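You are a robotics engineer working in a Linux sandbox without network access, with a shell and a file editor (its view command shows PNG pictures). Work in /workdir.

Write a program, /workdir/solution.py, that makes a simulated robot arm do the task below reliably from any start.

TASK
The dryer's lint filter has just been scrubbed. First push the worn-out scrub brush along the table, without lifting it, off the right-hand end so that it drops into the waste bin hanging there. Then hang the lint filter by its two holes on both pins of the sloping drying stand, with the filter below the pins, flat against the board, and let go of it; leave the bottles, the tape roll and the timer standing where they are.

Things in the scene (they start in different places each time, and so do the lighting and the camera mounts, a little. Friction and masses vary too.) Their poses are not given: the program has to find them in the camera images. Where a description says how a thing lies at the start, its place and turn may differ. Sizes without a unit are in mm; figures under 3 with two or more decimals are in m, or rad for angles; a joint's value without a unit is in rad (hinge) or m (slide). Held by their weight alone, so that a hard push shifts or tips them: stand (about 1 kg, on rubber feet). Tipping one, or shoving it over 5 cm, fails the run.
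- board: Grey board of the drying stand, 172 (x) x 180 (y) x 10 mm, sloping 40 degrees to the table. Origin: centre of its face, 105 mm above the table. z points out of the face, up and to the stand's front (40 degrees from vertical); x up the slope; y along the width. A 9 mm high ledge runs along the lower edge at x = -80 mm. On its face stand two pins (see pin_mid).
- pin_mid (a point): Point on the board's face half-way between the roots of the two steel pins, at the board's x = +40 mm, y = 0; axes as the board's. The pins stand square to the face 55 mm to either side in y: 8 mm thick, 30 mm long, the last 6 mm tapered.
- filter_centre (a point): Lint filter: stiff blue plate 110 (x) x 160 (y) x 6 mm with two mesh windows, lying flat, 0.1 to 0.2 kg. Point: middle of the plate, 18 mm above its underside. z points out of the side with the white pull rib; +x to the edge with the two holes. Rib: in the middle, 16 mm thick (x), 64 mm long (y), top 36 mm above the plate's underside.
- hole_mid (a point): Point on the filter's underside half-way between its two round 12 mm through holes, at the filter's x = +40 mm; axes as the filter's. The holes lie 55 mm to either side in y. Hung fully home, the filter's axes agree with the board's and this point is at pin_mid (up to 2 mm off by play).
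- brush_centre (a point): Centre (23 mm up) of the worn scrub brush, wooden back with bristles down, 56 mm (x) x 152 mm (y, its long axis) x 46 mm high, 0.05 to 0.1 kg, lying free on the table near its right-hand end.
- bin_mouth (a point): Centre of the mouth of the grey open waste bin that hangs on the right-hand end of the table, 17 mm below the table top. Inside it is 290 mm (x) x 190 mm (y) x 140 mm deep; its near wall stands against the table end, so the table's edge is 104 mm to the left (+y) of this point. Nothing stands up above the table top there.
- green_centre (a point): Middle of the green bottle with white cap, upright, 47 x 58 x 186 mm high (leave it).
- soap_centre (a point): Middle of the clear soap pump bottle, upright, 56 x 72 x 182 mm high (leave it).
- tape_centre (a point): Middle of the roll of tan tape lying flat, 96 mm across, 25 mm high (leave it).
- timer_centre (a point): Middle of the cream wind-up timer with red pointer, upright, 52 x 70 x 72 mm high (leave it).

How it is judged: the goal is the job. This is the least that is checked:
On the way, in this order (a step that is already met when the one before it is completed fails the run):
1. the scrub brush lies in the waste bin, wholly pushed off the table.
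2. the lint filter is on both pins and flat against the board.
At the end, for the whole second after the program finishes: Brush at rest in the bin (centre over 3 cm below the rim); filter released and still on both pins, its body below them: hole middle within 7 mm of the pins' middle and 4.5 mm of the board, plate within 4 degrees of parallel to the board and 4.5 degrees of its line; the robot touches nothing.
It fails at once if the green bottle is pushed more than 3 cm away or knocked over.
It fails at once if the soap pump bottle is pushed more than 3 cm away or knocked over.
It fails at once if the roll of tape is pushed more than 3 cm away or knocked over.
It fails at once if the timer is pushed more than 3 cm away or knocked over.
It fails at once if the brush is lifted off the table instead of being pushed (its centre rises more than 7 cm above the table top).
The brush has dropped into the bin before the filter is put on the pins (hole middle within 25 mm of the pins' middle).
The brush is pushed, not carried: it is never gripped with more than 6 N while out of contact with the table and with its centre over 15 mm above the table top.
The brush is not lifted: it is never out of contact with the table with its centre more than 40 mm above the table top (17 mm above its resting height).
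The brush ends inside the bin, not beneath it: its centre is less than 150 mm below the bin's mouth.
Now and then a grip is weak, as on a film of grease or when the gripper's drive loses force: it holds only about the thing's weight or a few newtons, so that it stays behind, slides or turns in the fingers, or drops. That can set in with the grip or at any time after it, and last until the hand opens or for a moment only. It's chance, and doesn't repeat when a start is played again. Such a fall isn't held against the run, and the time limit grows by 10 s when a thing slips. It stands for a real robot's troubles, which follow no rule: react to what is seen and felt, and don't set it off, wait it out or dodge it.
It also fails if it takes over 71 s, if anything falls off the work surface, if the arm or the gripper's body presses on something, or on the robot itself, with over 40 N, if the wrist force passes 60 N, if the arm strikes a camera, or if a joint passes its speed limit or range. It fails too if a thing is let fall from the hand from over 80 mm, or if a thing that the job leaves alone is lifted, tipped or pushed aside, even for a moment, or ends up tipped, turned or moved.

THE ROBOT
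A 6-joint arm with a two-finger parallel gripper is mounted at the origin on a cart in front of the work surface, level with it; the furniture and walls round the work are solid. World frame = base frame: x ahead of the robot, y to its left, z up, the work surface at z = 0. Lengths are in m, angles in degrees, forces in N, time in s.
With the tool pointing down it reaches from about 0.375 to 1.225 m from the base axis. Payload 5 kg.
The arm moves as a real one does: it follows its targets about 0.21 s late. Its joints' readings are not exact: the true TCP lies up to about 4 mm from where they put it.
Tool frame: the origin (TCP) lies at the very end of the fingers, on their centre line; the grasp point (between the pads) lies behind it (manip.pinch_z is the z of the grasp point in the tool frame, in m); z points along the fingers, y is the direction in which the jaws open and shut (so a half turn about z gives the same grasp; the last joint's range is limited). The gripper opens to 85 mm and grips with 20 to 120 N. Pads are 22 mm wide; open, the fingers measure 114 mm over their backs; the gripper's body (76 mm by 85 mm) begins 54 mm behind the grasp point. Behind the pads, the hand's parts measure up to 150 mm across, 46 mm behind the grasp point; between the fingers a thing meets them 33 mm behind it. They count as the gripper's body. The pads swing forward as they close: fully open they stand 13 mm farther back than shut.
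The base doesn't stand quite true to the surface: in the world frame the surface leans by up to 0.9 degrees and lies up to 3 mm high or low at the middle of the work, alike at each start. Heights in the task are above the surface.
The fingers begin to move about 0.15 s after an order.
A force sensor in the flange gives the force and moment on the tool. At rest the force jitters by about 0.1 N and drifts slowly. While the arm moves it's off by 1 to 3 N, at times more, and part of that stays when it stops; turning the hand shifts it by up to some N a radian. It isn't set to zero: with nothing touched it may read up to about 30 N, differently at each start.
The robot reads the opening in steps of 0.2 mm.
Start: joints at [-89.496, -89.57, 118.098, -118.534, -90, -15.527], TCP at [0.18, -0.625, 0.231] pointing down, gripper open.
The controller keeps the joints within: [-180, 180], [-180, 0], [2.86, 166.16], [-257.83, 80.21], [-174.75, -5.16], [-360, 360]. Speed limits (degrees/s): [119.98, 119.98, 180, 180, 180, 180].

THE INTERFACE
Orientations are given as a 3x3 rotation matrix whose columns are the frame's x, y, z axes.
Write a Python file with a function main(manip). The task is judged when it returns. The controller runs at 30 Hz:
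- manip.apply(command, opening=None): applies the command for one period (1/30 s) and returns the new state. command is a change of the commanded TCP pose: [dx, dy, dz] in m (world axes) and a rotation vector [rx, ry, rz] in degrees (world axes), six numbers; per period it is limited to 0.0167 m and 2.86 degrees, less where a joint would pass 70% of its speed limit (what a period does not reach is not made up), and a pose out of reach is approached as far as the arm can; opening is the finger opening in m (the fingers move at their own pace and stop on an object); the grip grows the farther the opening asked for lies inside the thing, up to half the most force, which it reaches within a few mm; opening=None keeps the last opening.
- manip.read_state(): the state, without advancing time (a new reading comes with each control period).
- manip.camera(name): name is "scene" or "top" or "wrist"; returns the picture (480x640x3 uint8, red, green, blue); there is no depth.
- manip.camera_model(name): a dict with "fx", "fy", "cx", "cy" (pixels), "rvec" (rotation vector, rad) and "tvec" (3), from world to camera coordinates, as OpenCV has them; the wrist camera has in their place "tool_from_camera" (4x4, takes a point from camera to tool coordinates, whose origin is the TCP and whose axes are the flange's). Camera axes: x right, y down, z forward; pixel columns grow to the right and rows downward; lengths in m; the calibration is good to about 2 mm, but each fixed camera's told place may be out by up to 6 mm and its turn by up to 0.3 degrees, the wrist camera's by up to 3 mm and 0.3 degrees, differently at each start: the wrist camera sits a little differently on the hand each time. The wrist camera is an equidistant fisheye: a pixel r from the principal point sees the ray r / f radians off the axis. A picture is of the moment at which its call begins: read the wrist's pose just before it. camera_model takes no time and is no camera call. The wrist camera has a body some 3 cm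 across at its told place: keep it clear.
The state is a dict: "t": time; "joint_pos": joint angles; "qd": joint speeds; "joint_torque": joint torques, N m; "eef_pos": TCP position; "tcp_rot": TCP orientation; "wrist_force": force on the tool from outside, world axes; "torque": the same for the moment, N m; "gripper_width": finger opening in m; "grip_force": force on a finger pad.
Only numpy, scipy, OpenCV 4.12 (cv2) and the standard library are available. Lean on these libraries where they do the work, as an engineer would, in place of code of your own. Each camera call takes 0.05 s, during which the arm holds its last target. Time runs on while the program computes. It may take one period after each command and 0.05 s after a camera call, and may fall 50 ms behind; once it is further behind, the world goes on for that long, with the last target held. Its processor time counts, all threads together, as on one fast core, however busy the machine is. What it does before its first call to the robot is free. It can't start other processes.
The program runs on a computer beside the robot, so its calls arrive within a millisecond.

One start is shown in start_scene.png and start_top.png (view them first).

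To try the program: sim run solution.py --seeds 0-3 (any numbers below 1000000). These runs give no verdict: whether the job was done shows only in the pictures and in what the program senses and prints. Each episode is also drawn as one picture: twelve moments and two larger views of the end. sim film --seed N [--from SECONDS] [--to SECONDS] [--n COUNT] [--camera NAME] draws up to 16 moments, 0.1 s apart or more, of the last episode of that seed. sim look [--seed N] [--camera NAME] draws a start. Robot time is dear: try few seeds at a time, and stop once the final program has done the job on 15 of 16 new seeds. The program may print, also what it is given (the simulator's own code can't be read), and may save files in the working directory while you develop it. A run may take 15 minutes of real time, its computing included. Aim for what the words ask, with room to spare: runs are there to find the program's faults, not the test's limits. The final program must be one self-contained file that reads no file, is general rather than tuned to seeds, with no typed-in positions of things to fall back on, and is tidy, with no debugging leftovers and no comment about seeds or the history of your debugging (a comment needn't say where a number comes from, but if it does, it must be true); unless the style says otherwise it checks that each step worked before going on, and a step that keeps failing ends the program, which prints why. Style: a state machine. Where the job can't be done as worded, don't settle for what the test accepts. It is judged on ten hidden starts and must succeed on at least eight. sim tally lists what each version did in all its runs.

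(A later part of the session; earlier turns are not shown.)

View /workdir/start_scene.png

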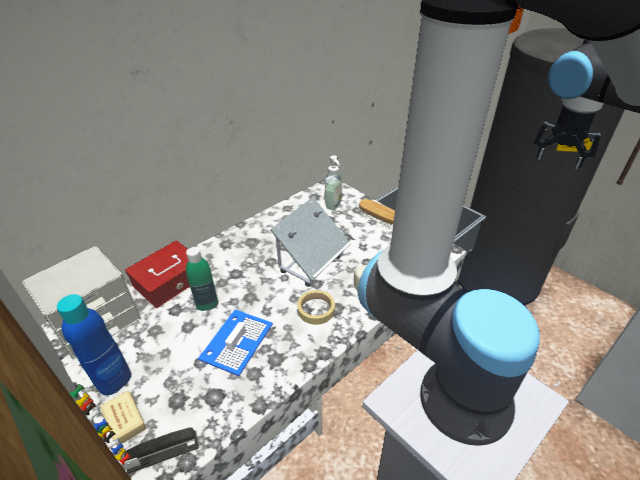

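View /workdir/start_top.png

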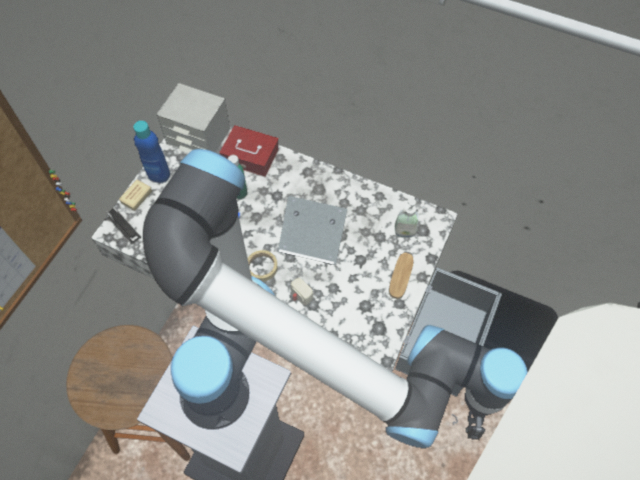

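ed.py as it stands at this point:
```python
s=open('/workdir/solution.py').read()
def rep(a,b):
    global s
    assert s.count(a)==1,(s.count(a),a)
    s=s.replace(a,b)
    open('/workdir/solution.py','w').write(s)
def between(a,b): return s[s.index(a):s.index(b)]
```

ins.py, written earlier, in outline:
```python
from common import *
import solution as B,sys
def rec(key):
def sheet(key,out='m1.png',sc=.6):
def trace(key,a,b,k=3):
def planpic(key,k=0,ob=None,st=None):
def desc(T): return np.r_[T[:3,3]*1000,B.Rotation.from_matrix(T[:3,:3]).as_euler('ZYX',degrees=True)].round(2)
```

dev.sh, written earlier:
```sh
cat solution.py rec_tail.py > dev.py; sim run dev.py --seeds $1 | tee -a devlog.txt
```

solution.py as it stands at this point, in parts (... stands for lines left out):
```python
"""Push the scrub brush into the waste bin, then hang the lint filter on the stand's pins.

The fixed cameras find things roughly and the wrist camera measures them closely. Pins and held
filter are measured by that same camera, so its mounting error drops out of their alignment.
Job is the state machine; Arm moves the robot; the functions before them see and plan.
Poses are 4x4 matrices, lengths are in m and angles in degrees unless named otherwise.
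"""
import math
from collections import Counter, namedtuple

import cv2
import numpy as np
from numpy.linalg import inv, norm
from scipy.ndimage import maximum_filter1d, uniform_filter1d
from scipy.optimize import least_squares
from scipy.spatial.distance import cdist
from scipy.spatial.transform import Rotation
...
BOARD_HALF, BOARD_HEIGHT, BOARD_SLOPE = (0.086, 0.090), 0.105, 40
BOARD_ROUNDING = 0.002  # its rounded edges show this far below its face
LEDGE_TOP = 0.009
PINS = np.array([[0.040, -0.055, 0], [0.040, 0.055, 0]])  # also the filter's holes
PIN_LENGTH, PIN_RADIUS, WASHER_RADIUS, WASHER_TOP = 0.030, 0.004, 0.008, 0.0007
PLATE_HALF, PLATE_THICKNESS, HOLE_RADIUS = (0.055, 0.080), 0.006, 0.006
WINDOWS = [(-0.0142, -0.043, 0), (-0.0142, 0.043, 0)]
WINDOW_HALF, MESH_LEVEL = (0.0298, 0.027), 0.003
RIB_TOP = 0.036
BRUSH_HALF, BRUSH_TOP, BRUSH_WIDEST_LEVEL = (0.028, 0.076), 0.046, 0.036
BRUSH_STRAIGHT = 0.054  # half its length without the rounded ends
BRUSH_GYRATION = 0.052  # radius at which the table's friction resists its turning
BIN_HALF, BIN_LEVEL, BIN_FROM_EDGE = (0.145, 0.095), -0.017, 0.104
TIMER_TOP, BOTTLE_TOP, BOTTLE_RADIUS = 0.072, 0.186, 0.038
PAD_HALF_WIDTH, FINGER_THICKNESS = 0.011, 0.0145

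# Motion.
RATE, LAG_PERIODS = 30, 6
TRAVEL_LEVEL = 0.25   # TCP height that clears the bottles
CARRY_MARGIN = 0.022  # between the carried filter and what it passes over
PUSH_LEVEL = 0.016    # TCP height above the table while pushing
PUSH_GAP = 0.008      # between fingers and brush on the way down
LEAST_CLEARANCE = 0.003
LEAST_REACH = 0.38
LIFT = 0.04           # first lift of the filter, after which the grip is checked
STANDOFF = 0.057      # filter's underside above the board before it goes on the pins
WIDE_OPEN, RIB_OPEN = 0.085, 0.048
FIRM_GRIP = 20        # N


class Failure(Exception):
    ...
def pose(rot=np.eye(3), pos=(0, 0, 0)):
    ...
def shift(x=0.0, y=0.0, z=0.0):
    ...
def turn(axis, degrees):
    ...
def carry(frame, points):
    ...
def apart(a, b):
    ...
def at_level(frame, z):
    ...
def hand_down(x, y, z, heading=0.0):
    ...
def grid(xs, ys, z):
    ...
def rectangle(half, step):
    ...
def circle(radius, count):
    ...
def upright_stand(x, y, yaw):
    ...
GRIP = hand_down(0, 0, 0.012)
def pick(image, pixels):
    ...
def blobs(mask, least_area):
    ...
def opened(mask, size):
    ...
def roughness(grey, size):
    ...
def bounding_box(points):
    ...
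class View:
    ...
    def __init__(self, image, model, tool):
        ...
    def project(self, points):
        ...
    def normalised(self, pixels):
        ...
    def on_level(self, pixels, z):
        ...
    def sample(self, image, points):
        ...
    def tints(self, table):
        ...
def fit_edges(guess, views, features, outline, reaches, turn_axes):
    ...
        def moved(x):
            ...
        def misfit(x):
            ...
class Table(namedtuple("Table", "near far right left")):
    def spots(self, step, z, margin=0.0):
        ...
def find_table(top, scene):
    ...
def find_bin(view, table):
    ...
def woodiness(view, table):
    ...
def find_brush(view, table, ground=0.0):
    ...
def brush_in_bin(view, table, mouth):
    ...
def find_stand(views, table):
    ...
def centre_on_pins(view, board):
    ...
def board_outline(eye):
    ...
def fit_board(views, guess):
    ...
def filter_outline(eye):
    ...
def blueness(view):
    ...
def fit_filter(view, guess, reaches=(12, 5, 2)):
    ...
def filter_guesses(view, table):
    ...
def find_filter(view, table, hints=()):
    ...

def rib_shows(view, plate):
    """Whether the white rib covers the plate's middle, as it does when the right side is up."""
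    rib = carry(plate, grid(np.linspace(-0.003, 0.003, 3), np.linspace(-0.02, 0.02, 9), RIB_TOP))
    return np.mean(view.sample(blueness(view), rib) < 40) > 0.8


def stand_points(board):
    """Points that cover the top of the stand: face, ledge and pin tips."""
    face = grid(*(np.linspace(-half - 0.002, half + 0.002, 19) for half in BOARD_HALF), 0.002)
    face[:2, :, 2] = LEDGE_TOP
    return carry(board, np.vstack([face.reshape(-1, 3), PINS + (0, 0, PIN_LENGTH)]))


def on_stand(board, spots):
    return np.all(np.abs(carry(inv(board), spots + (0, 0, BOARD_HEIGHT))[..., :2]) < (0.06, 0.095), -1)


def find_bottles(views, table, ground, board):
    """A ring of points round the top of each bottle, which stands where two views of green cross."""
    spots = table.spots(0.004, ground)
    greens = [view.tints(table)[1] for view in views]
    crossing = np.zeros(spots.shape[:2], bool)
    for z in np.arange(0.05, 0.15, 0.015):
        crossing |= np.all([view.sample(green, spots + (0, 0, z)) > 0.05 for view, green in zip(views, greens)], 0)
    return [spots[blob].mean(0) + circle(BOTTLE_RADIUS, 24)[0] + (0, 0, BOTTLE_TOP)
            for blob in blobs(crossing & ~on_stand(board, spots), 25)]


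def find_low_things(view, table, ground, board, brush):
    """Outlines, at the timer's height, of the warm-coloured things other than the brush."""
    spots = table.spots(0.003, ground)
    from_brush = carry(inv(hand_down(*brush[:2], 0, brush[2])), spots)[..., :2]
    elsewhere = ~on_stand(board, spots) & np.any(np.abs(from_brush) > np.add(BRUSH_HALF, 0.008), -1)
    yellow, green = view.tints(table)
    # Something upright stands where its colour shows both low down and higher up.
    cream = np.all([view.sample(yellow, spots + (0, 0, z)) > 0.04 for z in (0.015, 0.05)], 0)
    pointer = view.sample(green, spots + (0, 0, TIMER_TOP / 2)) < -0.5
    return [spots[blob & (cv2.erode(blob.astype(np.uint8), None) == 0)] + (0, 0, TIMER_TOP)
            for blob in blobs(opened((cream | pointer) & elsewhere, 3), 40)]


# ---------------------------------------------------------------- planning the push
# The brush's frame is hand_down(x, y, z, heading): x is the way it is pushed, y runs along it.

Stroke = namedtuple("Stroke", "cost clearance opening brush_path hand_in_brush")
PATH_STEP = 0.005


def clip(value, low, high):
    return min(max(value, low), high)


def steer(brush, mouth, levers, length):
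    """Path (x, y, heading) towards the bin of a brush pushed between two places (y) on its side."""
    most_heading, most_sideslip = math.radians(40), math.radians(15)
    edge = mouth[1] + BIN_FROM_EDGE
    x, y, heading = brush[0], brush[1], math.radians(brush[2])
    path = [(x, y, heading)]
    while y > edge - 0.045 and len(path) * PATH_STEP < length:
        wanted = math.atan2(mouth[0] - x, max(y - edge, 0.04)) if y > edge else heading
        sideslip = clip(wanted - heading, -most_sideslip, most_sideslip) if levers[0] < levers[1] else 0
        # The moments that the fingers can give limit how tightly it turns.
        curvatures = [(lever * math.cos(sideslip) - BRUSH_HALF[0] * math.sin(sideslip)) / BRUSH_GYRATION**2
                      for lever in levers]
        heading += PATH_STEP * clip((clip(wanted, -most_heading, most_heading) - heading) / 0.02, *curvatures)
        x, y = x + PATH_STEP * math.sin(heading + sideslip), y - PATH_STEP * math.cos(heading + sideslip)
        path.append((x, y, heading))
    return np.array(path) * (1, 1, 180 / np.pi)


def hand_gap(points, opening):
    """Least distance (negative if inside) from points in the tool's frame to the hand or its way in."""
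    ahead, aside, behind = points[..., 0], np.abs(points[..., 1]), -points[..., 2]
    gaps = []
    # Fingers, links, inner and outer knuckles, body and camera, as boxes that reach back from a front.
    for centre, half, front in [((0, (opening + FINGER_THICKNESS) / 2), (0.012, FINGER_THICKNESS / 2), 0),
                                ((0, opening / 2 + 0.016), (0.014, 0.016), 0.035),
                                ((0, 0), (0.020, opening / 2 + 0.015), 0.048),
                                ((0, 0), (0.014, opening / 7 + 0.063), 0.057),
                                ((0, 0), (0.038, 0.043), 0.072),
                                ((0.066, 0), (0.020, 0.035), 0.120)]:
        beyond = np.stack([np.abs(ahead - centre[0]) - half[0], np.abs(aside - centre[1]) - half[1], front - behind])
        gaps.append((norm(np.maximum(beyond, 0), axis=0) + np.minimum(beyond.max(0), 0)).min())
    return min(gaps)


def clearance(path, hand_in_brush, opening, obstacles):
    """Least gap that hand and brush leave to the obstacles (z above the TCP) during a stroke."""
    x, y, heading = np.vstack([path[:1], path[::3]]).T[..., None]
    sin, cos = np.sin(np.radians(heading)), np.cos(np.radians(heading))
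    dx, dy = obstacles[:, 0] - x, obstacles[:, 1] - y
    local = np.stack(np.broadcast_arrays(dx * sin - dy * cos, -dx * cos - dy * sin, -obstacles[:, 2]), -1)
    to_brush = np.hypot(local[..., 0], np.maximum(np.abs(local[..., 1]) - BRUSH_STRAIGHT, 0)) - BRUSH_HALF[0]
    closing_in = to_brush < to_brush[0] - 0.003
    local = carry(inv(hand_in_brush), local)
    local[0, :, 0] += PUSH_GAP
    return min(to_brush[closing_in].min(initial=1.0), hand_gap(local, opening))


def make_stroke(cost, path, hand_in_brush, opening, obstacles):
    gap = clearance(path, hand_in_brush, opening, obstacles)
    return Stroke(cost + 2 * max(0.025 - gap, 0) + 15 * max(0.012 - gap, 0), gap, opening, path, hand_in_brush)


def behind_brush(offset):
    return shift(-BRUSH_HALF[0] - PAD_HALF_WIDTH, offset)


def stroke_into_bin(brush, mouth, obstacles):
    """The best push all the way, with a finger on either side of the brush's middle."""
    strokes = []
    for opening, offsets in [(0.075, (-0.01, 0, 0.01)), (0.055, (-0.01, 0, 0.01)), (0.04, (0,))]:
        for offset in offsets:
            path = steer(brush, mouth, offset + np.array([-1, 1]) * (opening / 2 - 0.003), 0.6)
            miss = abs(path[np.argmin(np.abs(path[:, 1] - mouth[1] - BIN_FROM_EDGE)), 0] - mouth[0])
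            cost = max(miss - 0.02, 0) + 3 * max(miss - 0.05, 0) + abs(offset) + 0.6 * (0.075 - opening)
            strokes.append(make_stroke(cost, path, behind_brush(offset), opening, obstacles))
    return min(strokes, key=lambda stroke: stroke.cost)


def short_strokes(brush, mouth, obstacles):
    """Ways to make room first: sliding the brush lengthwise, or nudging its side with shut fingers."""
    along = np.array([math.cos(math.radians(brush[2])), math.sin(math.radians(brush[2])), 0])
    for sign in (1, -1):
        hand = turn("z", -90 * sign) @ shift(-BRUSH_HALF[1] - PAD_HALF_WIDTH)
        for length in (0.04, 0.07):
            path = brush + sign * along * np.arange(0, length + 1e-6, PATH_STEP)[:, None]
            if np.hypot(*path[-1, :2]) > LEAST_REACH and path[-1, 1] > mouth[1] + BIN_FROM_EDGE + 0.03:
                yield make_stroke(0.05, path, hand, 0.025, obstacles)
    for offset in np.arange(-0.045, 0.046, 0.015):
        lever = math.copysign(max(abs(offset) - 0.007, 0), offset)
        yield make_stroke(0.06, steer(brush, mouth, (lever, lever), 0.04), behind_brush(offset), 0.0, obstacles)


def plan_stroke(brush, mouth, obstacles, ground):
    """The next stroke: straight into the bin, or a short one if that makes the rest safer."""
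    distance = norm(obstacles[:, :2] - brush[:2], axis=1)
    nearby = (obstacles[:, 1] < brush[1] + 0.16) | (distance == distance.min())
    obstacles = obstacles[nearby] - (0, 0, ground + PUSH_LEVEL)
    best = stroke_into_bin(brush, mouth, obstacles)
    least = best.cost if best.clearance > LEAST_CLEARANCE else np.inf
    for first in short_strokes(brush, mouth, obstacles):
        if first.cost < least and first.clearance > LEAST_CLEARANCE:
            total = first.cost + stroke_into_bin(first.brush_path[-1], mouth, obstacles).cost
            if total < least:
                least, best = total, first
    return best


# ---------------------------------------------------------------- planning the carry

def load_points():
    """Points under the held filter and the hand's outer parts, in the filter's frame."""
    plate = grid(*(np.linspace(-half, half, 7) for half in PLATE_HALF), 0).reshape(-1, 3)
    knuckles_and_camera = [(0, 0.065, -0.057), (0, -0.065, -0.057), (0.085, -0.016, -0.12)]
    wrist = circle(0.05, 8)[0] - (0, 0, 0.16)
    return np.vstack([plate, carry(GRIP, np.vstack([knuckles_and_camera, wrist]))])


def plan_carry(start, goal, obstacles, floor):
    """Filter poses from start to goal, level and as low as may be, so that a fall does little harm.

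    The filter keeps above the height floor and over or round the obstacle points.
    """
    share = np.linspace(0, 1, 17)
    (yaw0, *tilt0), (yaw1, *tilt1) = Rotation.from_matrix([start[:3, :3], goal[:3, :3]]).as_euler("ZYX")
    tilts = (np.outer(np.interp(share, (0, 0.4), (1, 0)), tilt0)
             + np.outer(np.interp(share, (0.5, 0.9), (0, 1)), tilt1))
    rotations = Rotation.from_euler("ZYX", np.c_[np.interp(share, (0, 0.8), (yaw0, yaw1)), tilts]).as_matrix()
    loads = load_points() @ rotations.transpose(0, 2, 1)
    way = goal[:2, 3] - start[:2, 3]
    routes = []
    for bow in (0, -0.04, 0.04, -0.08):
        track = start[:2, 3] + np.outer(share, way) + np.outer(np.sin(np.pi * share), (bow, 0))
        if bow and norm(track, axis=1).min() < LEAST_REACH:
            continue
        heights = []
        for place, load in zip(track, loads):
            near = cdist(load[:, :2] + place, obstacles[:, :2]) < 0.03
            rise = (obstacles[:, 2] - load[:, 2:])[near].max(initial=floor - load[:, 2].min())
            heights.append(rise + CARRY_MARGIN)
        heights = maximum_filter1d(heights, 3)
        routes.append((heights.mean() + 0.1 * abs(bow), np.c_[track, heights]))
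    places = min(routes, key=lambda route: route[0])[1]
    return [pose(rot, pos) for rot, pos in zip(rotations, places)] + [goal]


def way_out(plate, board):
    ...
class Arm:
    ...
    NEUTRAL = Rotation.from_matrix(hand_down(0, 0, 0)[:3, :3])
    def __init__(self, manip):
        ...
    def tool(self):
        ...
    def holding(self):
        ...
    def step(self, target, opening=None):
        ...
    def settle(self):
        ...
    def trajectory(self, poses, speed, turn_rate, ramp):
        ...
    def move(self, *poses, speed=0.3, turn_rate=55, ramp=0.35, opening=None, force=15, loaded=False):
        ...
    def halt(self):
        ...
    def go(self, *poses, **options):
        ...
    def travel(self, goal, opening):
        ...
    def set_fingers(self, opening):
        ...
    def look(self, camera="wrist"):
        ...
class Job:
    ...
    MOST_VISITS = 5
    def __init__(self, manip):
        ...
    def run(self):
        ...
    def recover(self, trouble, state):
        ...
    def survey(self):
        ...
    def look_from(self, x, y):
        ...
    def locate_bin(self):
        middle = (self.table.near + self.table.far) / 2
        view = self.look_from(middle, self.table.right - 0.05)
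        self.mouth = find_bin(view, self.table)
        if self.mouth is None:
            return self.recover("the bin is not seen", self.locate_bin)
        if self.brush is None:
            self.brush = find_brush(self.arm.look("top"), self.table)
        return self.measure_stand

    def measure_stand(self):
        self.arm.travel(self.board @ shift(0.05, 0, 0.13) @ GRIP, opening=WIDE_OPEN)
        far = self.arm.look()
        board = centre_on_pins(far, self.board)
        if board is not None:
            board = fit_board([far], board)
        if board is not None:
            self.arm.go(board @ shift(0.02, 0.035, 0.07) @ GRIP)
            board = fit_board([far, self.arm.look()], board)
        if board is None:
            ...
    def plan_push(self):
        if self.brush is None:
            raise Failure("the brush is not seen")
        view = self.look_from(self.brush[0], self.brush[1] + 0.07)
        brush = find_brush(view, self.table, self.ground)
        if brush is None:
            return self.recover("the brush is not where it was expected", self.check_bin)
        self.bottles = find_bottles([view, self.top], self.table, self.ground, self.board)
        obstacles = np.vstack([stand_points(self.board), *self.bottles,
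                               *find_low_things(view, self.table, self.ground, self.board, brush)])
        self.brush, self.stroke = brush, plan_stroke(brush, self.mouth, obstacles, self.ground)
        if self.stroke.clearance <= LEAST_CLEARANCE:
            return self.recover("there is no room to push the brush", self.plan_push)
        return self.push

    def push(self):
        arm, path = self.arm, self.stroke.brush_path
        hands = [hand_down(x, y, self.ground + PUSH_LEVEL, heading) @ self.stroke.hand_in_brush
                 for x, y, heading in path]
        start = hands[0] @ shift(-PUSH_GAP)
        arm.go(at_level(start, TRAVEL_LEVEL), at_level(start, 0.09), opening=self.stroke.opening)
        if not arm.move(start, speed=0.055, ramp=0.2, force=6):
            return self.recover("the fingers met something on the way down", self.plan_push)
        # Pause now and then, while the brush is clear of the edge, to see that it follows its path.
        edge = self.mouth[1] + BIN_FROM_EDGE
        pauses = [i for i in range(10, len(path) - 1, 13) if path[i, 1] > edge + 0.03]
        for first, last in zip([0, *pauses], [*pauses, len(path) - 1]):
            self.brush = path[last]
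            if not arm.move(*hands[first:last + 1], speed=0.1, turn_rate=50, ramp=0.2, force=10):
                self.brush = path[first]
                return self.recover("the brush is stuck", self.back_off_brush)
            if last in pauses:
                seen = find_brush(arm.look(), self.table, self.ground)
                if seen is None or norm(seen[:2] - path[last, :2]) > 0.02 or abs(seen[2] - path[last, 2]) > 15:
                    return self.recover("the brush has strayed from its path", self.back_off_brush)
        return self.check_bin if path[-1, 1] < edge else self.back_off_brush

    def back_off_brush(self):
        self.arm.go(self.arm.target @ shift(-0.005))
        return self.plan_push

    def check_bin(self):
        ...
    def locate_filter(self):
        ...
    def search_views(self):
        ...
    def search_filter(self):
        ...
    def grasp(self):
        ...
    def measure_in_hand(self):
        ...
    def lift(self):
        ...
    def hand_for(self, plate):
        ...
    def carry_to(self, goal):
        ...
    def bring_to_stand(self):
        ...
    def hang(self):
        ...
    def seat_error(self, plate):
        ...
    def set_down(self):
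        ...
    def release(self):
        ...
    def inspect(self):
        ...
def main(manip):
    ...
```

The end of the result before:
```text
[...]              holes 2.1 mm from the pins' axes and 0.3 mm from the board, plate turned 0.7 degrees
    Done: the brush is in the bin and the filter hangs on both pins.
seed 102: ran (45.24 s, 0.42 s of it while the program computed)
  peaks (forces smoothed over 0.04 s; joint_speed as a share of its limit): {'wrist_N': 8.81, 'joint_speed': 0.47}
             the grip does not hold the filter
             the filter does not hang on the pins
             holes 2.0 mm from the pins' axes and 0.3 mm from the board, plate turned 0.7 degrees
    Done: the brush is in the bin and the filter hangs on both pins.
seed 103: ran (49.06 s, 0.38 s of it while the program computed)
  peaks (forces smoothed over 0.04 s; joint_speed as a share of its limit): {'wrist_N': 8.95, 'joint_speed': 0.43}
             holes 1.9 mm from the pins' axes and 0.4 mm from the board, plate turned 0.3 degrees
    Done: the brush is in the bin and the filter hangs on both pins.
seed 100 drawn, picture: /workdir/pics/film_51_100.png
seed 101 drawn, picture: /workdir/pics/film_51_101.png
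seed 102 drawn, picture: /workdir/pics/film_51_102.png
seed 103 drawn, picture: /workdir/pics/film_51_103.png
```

```bash
cd /workdir; python3 - <<'E'
from ed import *
import ed,re,collections
rep("BRUSH_HALF, BRUSH_TOP, BRUSH_WIDEST_LEVEL = (0.028, 0.076), 0.046, 0.036","BRUSH_HALF, BRUSH_WIDEST_LEVEL = (0.028, 0.076), 0.036")
c=collections.Counter(re.findall(r'\w+',ed.s))
print([n for n in set(re.findall(r'def (\w+)',ed.s)+re.findall(r'\b[A-Z_]{4,}\b',ed.s)) if c[n]==1])
E
cat > fin.sh <<'E'
sim run solution.py --seeds $1 | tee -a final.txt | grep -E '^seed|peaks|^ {13}|back_off|Done|Stopped|Error|line'
E
sh fin.sh 200-203; sh fin.sh 204-207
```

```text
['MORPH_CLOSE', 'CC_STAT_AREA', 'MORPH_OPEN', 'TM_CCOEFF_NORMED', 'HALF', 'SOLVEPNP_IPPE', 'INTER_LINEAR', 'main']
seed 200: ran (38.73 s, 0.27 s of it while the program computed)
  peaks (forces smoothed over 0.04 s; joint_speed as a share of its limit): {'wrist_N': 9.09, 'joint_speed': 0.49}
             holes 2.2 mm from the pins' axes and 0.9 mm from the board, plate turned 0.8 degrees
    Done: the brush is in the bin and the filter hangs on both pins.
seed 201: ran (37.48 s, 0.28 s of it while the program computed)
  peaks (forces smoothed over 0.04 s; joint_speed as a share of its limit): {'wrist_N': 7.43, 'joint_speed': 0.37}
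             holes 1.9 mm from the pins' axes and 0.1 mm from the board, plate turned 0.4 degrees
    Done: the brush is in the bin and the filter hangs on both pins.
seed 202: ran (37.13 s, 0.33 s of it while the program computed)
  peaks (forces smoothed over 0.04 s; joint_speed as a share of its limit): {'wrist_N': 10.93, 'joint_speed': 0.4}
             holes 2.0 mm from the pins' axes and 0.2 mm from the board, plate turned 0.2 degrees
    Done: the brush is in the bin and the filter hangs on both pins.
seed 203: ran (38.58 s, 0.39 s of it while the program computed)
  peaks (forces smoothed over 0.04 s; joint_speed as a share of its limit): {'wrist_N': 7.87, 'joint_speed': 0.45}
             holes 2.2 mm from the pins' axes and 0.6 mm from the board, plate turned 0.3 degrees
    Done: the brush is in the bin and the filter hangs on both pins.
seed 200 drawn, picture: /workdir/pics/film_55_200.png
seed 201 drawn, picture: /workdir/pics/film_55_201.png
seed 202 drawn, picture: /workdir/pics/film_55_202.png
seed 203 drawn, picture: /workdir/pics/film_55_203.png
seed 204: ran (36.38 s, 0.33 s of it while the program computed)
  peaks (forces smoothed over 0.04 s; joint_speed as a share of its limit): {'wrist_N': 7.72, 'joint_speed': 0.39}
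             holes 2.2 mm from the pins' axes and 0.3 mm from the board, plate turned 0.2 degrees
    Done: the brush is in the bin and the filter hangs on both pins.
seed 205: ran (48.71 s, 0.64 s of it while the program computed)
  peaks (forces smoothed over 0.04 s; joint_speed as a share of its limit): {'wrist_N': 1.32, 'joint_speed': 0.43}
     13.6 s  back_off_brush
     23.9 s  back_off_brush
     34.3 s  back_off_brush
     43.8 s  back_off_brush
             there is no room to push the brush
    Stopped: plan_push keeps failing: there is no room to push the brush.
seed 206: ran (35.95 s, 0.25 s of it while the program computed)
  peaks (forces smoothed over 0.04 s; joint_speed as a share of its limit): {'wrist_N': 7.62, 'joint_speed': 0.39}
             holes 2.1 mm from the pins' axes and 0.4 mm from the board, plate turned 0.5 degrees
    Done: the brush is in the bin and the filter hangs on both pins.
seed 207: ran (20.68 s, 0.52 s of it while the program computed)
  peaks (forces smoothed over 0.04 s; joint_speed as a share of its limit): {'wrist_N': 1.27, 'joint_speed': 0.35}
     13.5 s  back_off_brush
             there is no room to push the brush
             there is no room to push the brush
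             there is no room to push the brush
             there is no room to push the brush
    Stopped: plan_push keeps failing: there is no room to push the brush.
seed 204 drawn, picture: /workdir/pics/film_59_204.png
seed 205 drawn, picture: /workdir/pics/film_59_205.png
seed 206 drawn, picture: /workdir/pics/film_59_206.png
seed 207 drawn, picture: /workdir/pics/film_59_207.png
```

```bash
cd /workdir; sh dev.sh 205,207 | grep -E 'key|stroke' | tee k.txt; python3 - <<'E'
from ins import *
ks=[int(l.split()[1]) for l in open('k.txt') if 'key' in l]
o=[planpic(ks[0],k)[:,:800] for k in (0,1,2,4)]+[planpic(ks[1],k)[:,:800] for k in (0,1)]
cv2.imwrite('m1.png',mont(o,3))
E
```

View /workdir/m1.png

```text
    key 262306
       stroke [ 0.566 -0.172 21.801] mouth [ 0.486 -0.52  -0.017] cost 0.060 gap 0.027 open 0.000 off 0.045 end [ 0.587 -0.199 49.983]
       stroke [ 0.587 -0.2   48.013] mouth [ 0.486 -0.52  -0.017] cost 0.054 gap 0.023 open 0.025 off 0.087 end [ 0.613 -0.17  48.013]
       stroke [ 0.611 -0.175 45.   ] mouth [ 0.486 -0.52  -0.017] cost 0.060 gap 0.042 open 0.000 off 0.045 end [ 0.641 -0.191 73.182]
       stroke [ 0.639 -0.192 72.35 ] mouth [ 0.486 -0.52  -0.017] cost 0.233 gap 0.003 open 0.000 off -0.015 end [ 0.672 -0.204 66.417]
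       stroke [ 0.671 -0.204 67.38 ] mouth [ 0.486 -0.52  -0.017] cost 0.927 gap -0.038 open 0.075 off -0.01 end [  0.498  -0.464 -39.999]
    key 266354
       stroke [  0.524  -0.288 -15.068] mouth [ 0.512 -0.522 -0.017] cost 0.096 gap 0.011 open 0.025 off 0.087 end [  0.562  -0.299 -15.068]
       stroke [  0.56   -0.301 -16.699] mouth [ 0.512 -0.522 -0.017] cost 0.231 gap 0.001 open 0.075 off -0.01 end [  0.506  -0.467 -13.5  ]
       stroke [  0.56   -0.301 -17.103] mouth [ 0.512 -0.522 -0.017] cost 0.232 gap 0.000 open 0.075 off -0.01 end [  0.506  -0.467 -13.528]
       stroke [  0.56   -0.301 -16.699] mouth [ 0.512 -0.522 -0.017] cost 0.231 gap 0.001 open 0.075 off -0.01 end [  0.506  -0.467 -13.581]
       stroke [  0.56   -0.301 -16.928] mouth [ 0.512 -0.522 -0.017] cost 0.233 gap 0.000 open 0.075 off -0.01 end [  0.506  -0.467 -13.582]
```

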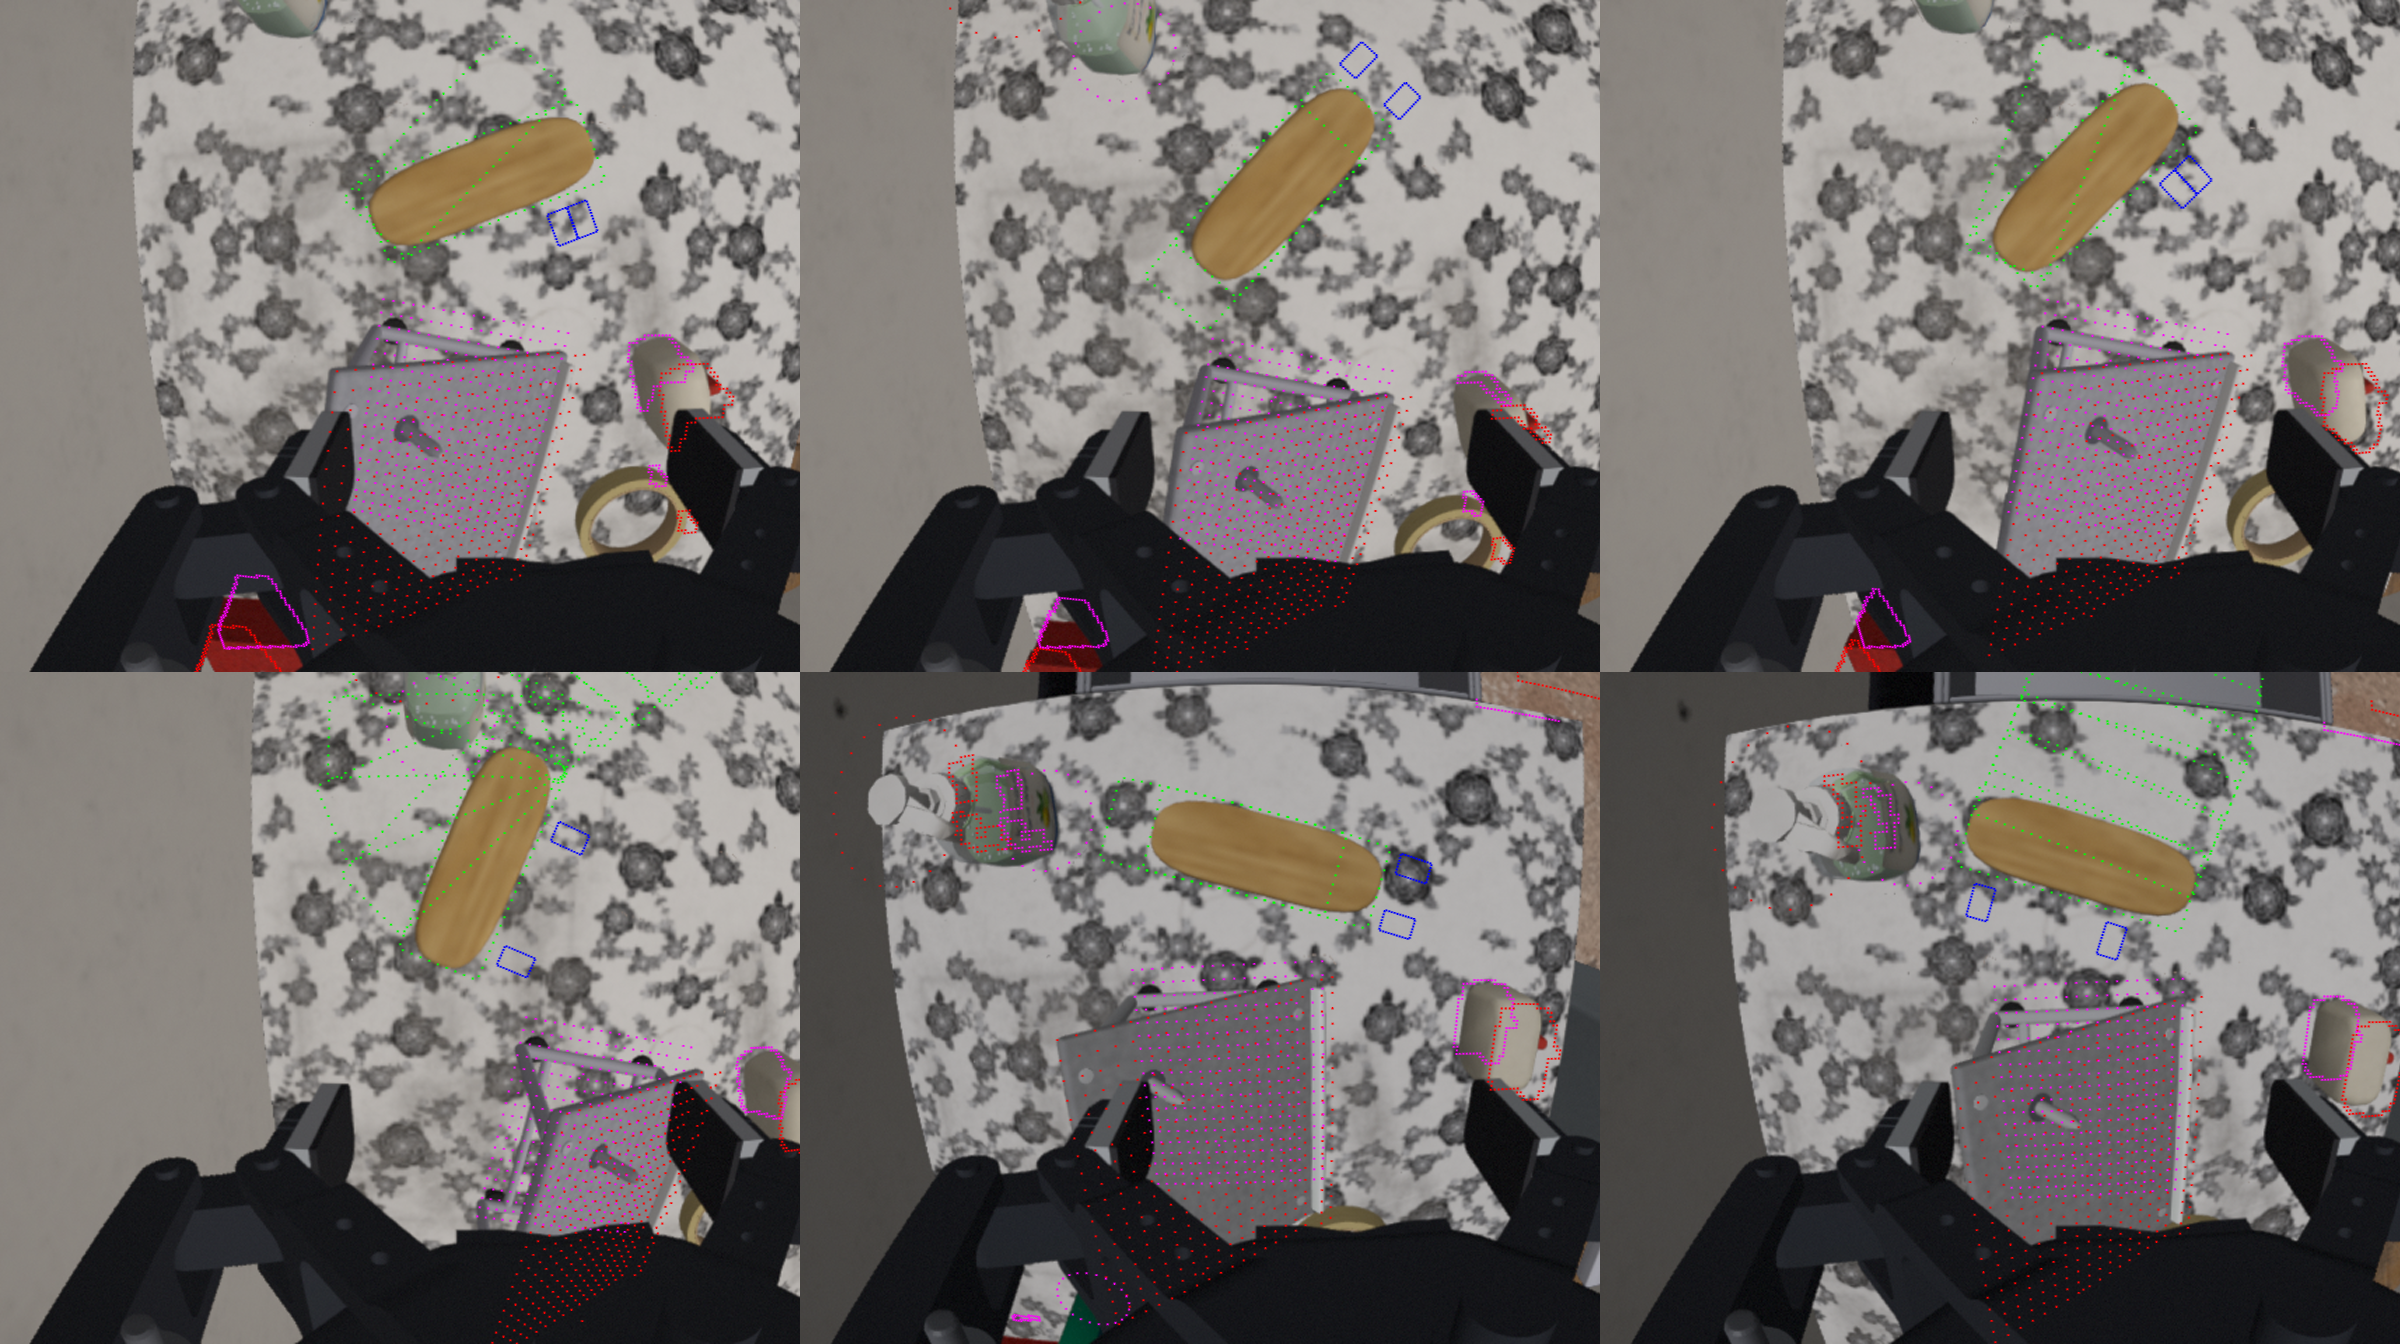

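```bash
cd /workdir; python3 - <<'E'
from ins import *
for key in (262306,266354,294591,261624,255741,257869,251997):
    P,S,PL,V=rec(key); (brush,mouth,ob,g),_=PL[0]; ob=ob-(0,0,g+B.PUSH_LEVEL)
    print(key,brush,len(ob))
    for op,off in ((.075,0),(.075,.01),(.055,.01),(.04,0)):
        path=B.steer(brush,mouth,off+np.array([-1,1])*(op/2-.003),.6)
        gs=np.array([B.clearance(path,B.behind_brush(off),op,o[None]) for o in ob]); i=gs.argmin()
        print('  ',op,off,round(gs[i]*1e3),ob[i]*1e3,'start only',round(B.clearance(path[:1],B.behind_brush(off),op,ob)*1e3))
E
```

```text
262306 [ 0.57 -0.17 21.8 ] 615
   0.075 0 3 [577.34 -75.55  96.82] start only 3
   0.075 0.01 8 [569.98 -74.17  90.53] start only 8
   0.055 0.01 8 [569.98 -74.17  90.53] start only 8
   0.04 0 3 [577.34 -75.55  96.82] start only 3
266354 [  0.52  -0.29 -15.07] 638
   0.075 0 -6 [ 539.62 -210.55   77.96] start only -6
   0.075 0.01 -6 [ 539.62 -210.55   77.96] start only -6
   0.055 0.01 -6 [ 539.62 -210.55   77.96] start only -6
   0.04 0 -6 [ 539.62 -210.55   77.96] start only -6
294591 [ 0.59 -0.22 22.17] 148
   0.075 0 2 [ 632.12 -132.46   78.42] start only 2
   0.075 0.01 4 [ 670.77 -279.82  170.  ] start only 6
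   0.055 0.01 -2 [ 669.47 -289.66  170.  ] start only 8
   0.04 0 0 [ 669.47 -289.66  170.  ] start only 3
261624 [ 0.54 -0.16 29.05] 329
   0.075 0 -6 [573.12 -83.36  42.29] start only -6
   0.075 0.01 -1 [566.99 -82.09  37.02] start only -1
   0.055 0.01 9 [566.99 -82.09  37.02] start only 9
   0.04 0 6 [585.36 -85.88  52.85] start only 6
255741 [ 0.54 -0.17 -2.49] 125
   0.075 0 -2 [ 590.03 -116.78   44.03] start only -2
   0.075 0.01 -2 [ 590.03 -116.78   44.03] start only -2
   0.055 0.01 -2 [ 590.03 -116.78   44.03] start only -2
   0.04 0 -2 [ 590.03 -116.78   44.03] start only -2
257869 [  0.4   -0.16 -37.88] 309
   0.075 0 6 [436. -95.  56.] start only 6
   0.075 0.01 6 [436. -95.  56.] start only 6
   0.055 0.01 6 [436. -95.  56.] start only 6
   0.04 0 6 [436. -95.  56.] start only 6
251997 [ 0.52 -0.22 -3.58] 382
   0.075 0 -15 [ 556.17 -165.76   67.42] start only -15
   0.075 0.01 -13 [ 550.03 -165.67   62.29] start only -13
   0.055 0.01 -9 [ 550.03 -165.67   62.29] start only -9
   0.04 0 -9 [ 550.03 -165.67   62.29] start only -9
```

```bash
cd /workdir; python3 - <<'E'
from ed import *
import ed
rep("import math\n","import heapq\nimport math\n")
rep('''    return [spots[blob].mean(0) + circle(BOTTLE_RADIUS, 24)[0] + (0, 0, BOTTLE_TOP)
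            for blob in blobs(crossing & ~on_stand(board, spots), 25)]
''','''    return [(*bounding_box(spots[blob])[0], ground + BOTTLE_TOP) + circle(BOTTLE_RADIUS, 24)[0]
            for blob in blobs(crossing & ~on_stand(board, spots), 25)]
''')
rep("which stands where two views of green cross.","which stands where the views of green cross.")
rep('''Stroke = namedtuple("Stroke", "cost clearance opening brush_path hand_in_brush")
''','''Stroke = namedtuple("Stroke", "cost opening brush_path hand_in_brush")
''')
rep("def steer(brush, mouth, levers, length):","def steer(brush, mouth, levers, length, lead=0.0):")
rep('''    """Path (x, y, heading) towards the bin of a brush pushed between two places (y) on its side."""
''','''    """Path (x, y, heading) towards the bin of a brush pushed between two places (y) on its side.

    For the first stretch, of length lead, it goes straight on.
    """
''')
rep('''        wanted = math.atan2(mouth[0] - x, max(y - edge, 0.04)) if y > edge else heading
''','''        steering = y > edge and len(path) * PATH_STEP > lead
        wanted = math.atan2(mouth[0] - x, max(y - edge, 0.04)) if steering else heading
''')
rep(between("def clearance(","# ---------------------------------------------------------------- planning the carry"),'''def clearance(path, hand_in_brush, opening, obstacles):
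    """Least gap that hand and brush leave to the obstacles (z above PUSH_LEVEL) during a stroke."""
    if not len(obstacles):
        return np.inf
    x, y, heading = np.vstack([path[:1], path[::3], path[-1:]]).T[..., None]
    sin, cos = np.sin(np.radians(heading)), np.cos(np.radians(heading))
    dx, dy = obstacles[:, 0] - x, obstacles[:, 1] - y
    local = np.stack(np.broadcast_arrays(dx * sin - dy * cos, -dx * cos - dy * sin, -obstacles[:, 2]), -1)
    to_brush = np.hypot(local[..., 0], np.maximum(np.abs(local[..., 1]) - BRUSH_STRAIGHT, 0)) - BRUSH_HALF[0]
    closing_in = to_brush < to_brush[0] - 0.003
    close_by = to_brush < 0.12
    local = carry(inv(hand_in_brush), local)
    local[0, :, 0] += PUSH_GAP
    return min(to_brush[closing_in].min(initial=np.inf), hand_gap(local[close_by], opening))


def behind_brush(offset, lean):
    """The hand with its fingers against the brush's long side, leaning over it by the angle lean."""
    touch = BRUSH_WIDEST_LEVEL - PUSH_LEVEL
    return shift(-BRUSH_HALF[0], offset, -touch) @ turn("y", -lean) @ shift(-PAD_HALF_WIDTH, 0, touch)


class PushPlanner:
    """Chooses strokes that get the brush into the bin with room to spare."""

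    LEANS = (0, 18)
    LEAST_GAP = 0.003

    def __init__(self, mouth, ground, board, things):
        self.mouth, self.edge = mouth, mouth[1] + BIN_FROM_EDGE
        rim = stand_points(board)[:-2].reshape(19, 19, 3)
        rim = np.vstack([rim[0], rim[-1], rim[:, 0], rim[:, -1]])
        # The stand is measured well and bears a touch; the other things get a wider berth.
        self.obstacles = [(self.columns(points, ground), berth) for points, berth in [(rim, 0.010), (things, 0.020)]]

    @staticmethod
    def columns(tops, ground):
        """The top points and one near the foot of each, with heights counted from PUSH_LEVEL."""
        tops = tops - (0, 0, ground + PUSH_LEVEL)
        return np.vstack([tops, tops * (1, 1, 0)])

    def stroke(self, cost, path, hand_in_brush, opening):
        for points, berth in self.obstacles:
            gap = clearance(path, hand_in_brush, opening, points)
            if gap < self.LEAST_GAP:
                return Stroke(np.inf, opening, path, hand_in_brush)
            cost += 0.3 * max(1 - gap / berth, 0) ** 2
        return Stroke(cost, opening, path, hand_in_brush)

    def stroke_into_bin(self, brush):
        """The best push all the way, with a finger on either side of the brush's middle."""
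        options = []
        for opening, offset in [(0.075, 0), (0.075, -0.01), (0.075, 0.01), (0.055, 0), (0.055, -0.01), (0.055, 0.01)]:
            for lead in (0, 0.03):
                path = steer(brush, self.mouth, offset + np.array([-1, 1]) * (opening / 2 - 0.003), 0.6, lead)
                miss = abs(path[np.argmin(np.abs(path[:, 1] - self.edge)), 0] - self.mouth[0])
                cost = max(miss - 0.02, 0) + 4 * max(miss - 0.05, 0) + abs(offset) + 0.6 * (0.075 - opening)
                options += [(cost + 0.1 * lead + 0.0003 * lean, path, behind_brush(offset, lean), opening)
                            for lean in self.LEANS]
        best = Stroke(np.inf, None, None, None)
        for option in sorted(options, key=lambda option: option[0]):
            if option[0] < best.cost:
                best = min(best, self.stroke(*option), key=lambda stroke: stroke.cost)
        return best

    def short_strokes(self, brush):
        """Ways to make room first: sliding the brush lengthwise, or nudging its side with shut fingers."""
        along = np.array([math.cos(math.radians(brush[2])), math.sin(math.radians(brush[2])), 0])
        for sign in (1, -1):
            hand = turn("z", -90 * sign) @ shift(-BRUSH_HALF[1] - PAD_HALF_WIDTH)
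            for length in (0.04, 0.07):
                yield self.stroke(0.08, brush + sign * along * np.arange(0, length + 1e-6, PATH_STEP)[:, None],
                                  hand, 0.025)
        for offset in np.arange(-0.045, 0.046, 0.015):
            lever = math.copysign(max(abs(offset) - 0.007, 0), offset)
            path = steer(brush, self.mouth, (lever, lever), 0.04)
            yield min((self.stroke(0.08 + 0.0003 * lean, path, behind_brush(offset, lean), 0.0)
                       for lean in self.LEANS), key=lambda stroke: stroke.cost)

    def next_stroke(self, brush):
        """The first of the cheapest series of up to three strokes that ends in the bin, or None."""
        least, best = np.inf, None
        queue = [(0.0, tuple(brush), [])]
        while queue and queue[0][0] < least:
            cost, place, strokes = heapq.heappop(queue)
            last = self.stroke_into_bin(place)
            if cost + last.cost < least:
                least, best = cost + last.cost, (strokes + [last])[0]
            if len(strokes) < 2 and cost + 0.08 < least:
                for stroke in self.short_strokes(np.array(place)):
                    x, y, heading = stroke.brush_path[-1]
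                    if math.hypot(x, y) > LEAST_REACH and y > self.edge + 0.03 and abs(heading) < 65:
                        heapq.heappush(queue, (cost + stroke.cost, (x, y, heading), strokes + [stroke]))
        return best


''')
rep("np.minimum(beyond.max(0), 0)).min())","np.minimum(beyond.max(0), 0)).min(initial=np.inf))")
rep("LEAST_CLEARANCE = 0.003\n","")
rep('''        if self.brush is None:
            self.brush = find_brush(self.arm.look("top"), self.table)
        return self.measure_stand
''','''        if self.brush is None:
            self.brush = find_brush(self.arm.look("top"), self.table)
        return self.locate_bottles

    def locate_bottles(self):
        """Look straight down on any bottle between the stand and the bin."""
        for rough in find_bottles([self.top], self.table, self.ground, self.board):
            x, y, _ = rough.mean(0)
            if y < self.board[1, 3] - BOARD_HALF[1]:
                view = self.look_from(x, y + CAMERA_AHEAD)
                found = find_bottles([view, self.top], self.table, self.ground, self.board)
                self.bottles += [ring for ring in found if norm(ring.mean(0)[:2] - (x, y)) < 0.08] or [rough]
        return self.measure_stand
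''')
rep("PAD_HALF_WIDTH, FINGER_THICKNESS = 0.011, 0.0145","PAD_HALF_WIDTH, FINGER_THICKNESS, CAMERA_AHEAD = 0.011, 0.0145, 0.066")
rep("((0.066, 0), (0.020","((CAMERA_AHEAD, 0), (0.020")
rep("self.brush[1] + 0.07)","self.brush[1] + CAMERA_AHEAD)")
rep(between("        self.bottles = find_bottles([view, self.top]","        return self.push"),'''        things = [np.empty((0, 3)), *self.bottles, *find_low_things(view, self.table, self.ground, self.board, brush)]
        self.brush = brush
        self.stroke = PushPlanner(self.mouth, self.ground, self.board, np.vstack(things)).next_stroke(brush)
        if self.stroke is None:
            return self.recover("there is no room to push the brush", self.plan_push)
''')
rep('''        arm.go(at_level(start, TRAVEL_LEVEL), at_level(start, 0.09), opening=self.stroke.opening)
        if not arm.move(start, speed=0.055, ramp=0.2, force=6):
            return self.recover("the fingers met something on the way down", self.plan_push)
''','''        arm.go(start @ shift(z=PUSH_LEVEL - TRAVEL_LEVEL), start @ shift(z=-0.075), opening=self.stroke.opening)
        if not arm.move(start, speed=0.055, ramp=0.2, force=6):
            arm.go(start @ shift(z=-0.15))
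            return self.recover("the fingers met something on the way down", self.plan_push)
''')
rep('''        self.arm.go(self.arm.target @ shift(-0.005))
''','''        self.arm.go(self.arm.target @ shift(-0.004), self.arm.target @ shift(-0.004, 0, -0.15))
''')
rep('''def stand_points(board):
    """Points that cover the top of the stand: face, ledge and pin tips."""
    face = grid(*(np.linspace(-half - 0.002, half + 0.002, 19) for half in BOARD_HALF), 0.002)
    face[:2, :, 2] = LEDGE_TOP
    return carry(board, np.vstack([face.reshape(-1, 3), PINS + (0, 0, PIN_LENGTH)]))
''','''def face_points(board):
    """A grid of points over the board's face and ledge."""
    face = grid(*(np.linspace(-half - 0.002, half + 0.002, 19) for half in BOARD_HALF), 0.002)
    face[:2, :, 2] = LEDGE_TOP
    return carry(board, face)


def stand_points(board):
    """Points that cover the top of the stand, pin tips included."""
    return np.vstack([*face_points(board), carry(board, PINS + (0, 0, PIN_LENGTH))])
''')
rep('''        rim = stand_points(board)[:-2].reshape(19, 19, 3)
        rim = np.vstack([rim[0], rim[-1], rim[:, 0], rim[:, -1]])
''','''        face = face_points(board)
        rim = np.vstack([face[0], face[-1], face[:, 0], face[:, -1]])
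''')
rep('''        return [spots[blob &''' if 0 else "[spots[blob & (cv2.erode(blob.astype(np.uint8), None) == 0)] + (0, 0, TIMER_TOP)","[spots[blob & (cv2.erode(blob.astype(np.uint8), None) == 0)][::2] + (0, 0, TIMER_TOP)")
E
cat > t11.py <<'E'
import solution as B,numpy as np,time,sys,collections
from scipy.spatial.distance import cdist
rng=np.random.default_rng(int(sys.argv[1])); U=rng.uniform; res=collections.Counter(); T=[];M=[]
n=0
while n<150:
    board=B.upright_stand(U(.535,.69),U(-.12,.07),U(-17,17)); br=np.array([U(.35,.6),U(-.32,-.13),U(-42,42)]); mouth=np.array([U(.465,.525),-.52,0])
    bot=np.array([U(.67,.76),U(-.34,-.2),.186])+B.circle(.038,24)[0]
    tim=B.carry(B.shift(U(.4,.55),U(-.09,.04),.072)@B.turn('z',U(-30,30)),B.rectangle((.022,.035),.005)[0])
    st=B.stand_points(board); bp=B.carry(B.hand_down(br[0],br[1],0,br[2]),B.rectangle((.027,.072),.005)[0])
    parts=[st,bot,tim,bp]
    inside=B.on_stand(board,np.array([[*br[:2],0],[*tim.mean(0)[:2],0]])).any()
    if inside or min(cdist(a[:,:2],b[:,:2]).min() for i,a in enumerate(parts) for b in parts[:i])<.018: continue
    n+=1; pl=B.PushPlanner(mouth,0,board,np.vstack([bot,tim])); b=br; k=0; lean=False
    while k<5:
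        t=time.time(); s=pl.next_stroke(b); T.append(time.time()-t)
        if s is None: k=-1; print('none',br.round(3),bot.mean(0).round(3),board[:2,3].round(3),tim.mean(0).round(3)); break
        k+=1; b=s.brush_path[-1]; lean|=abs(s.hand_in_brush[0,2])>.1
        g=B.clearance(s.brush_path,s.hand_in_brush,s.opening,pl.obstacles[1][0])
        if g<.008: print('tight',round(g,3),br.round(3))
        if b[1]<-.416: M.append(abs(s.brush_path[np.argmin(abs(s.brush_path[:,1]+.416)),0]-mouth[0])); break
    res[k,bool(lean)]+=1
print(sorted(res.items()),'time',np.percentile(T,[50,95,100]).round(2),'miss',np.percentile(M,[50,95,100]).round(3))
E
for i in 1 2 3 4; do OMP_NUM_THREADS=1 python3 t11.py $i > o$i.txt & done; wait; cat o?.txt
```

```text
[((1, False), 131), ((1, True), 14), ((2, False), 1), ((2, True), 4)] time [0.01 0.04 0.24] miss [0.007 0.022 0.061]
none [ 0.595 -0.277 40.675] [ 0.683 -0.34   0.186] [0.628 0.041] [ 0.436 -0.031  0.072]
Traceback (most recent call last):
  File "/workdir/t11.py", line 15, in <module>
    t=time.time(); s=pl.next_stroke(b); T.append(time.time()-t)
                     ~~~~~~~~~~~~~~^^^
  File "/workdir/solution.py", line 619, in next_stroke
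    cost, place, strokes = heapq.heappop(queue)
                           ~~~~~~~~~~~~~^^^^^^^
ValueError: operands could not be broadcast together with shapes (15,3) (9,3) 
Traceback (most recent call last):
  File "/workdir/t11.py", line 15, in <module>
    t=time.time(); s=pl.next_stroke(b); T.append(time.time()-t)
                     ~~~~~~~~~~~~~~^^^
  File "/workdir/solution.py", line 627, in next_stroke
    heapq.heappush(queue, (cost + stroke.cost, (x, y, heading), strokes + [stroke]))
    ~~~~~~~~~~~~~~^^^^^^^^^^^^^^^^^^^^^^^^^^^^^^^^^^^^^^^^^^^^^^^^^^^^^^^^^^^^^^^^^^
ValueError: operands could not be broadcast together with shapes (15,3) (9,3) 
Traceback (most recent call last):
  File "/workdir/t11.py", line 15, in <module>
    t=time.time(); s=pl.next_stroke(b); T.append(time.time()-t)
                     ~~~~~~~~~~~~~~^^^
  File "/workdir/solution.py", line 619, in next_stroke
    cost, place, strokes = heapq.heappop(queue)
                           ~~~~~~~~~~~~~^^^^^^^
ValueError: operands could not be broadcast together with shapes (15,3) (9,3)
```

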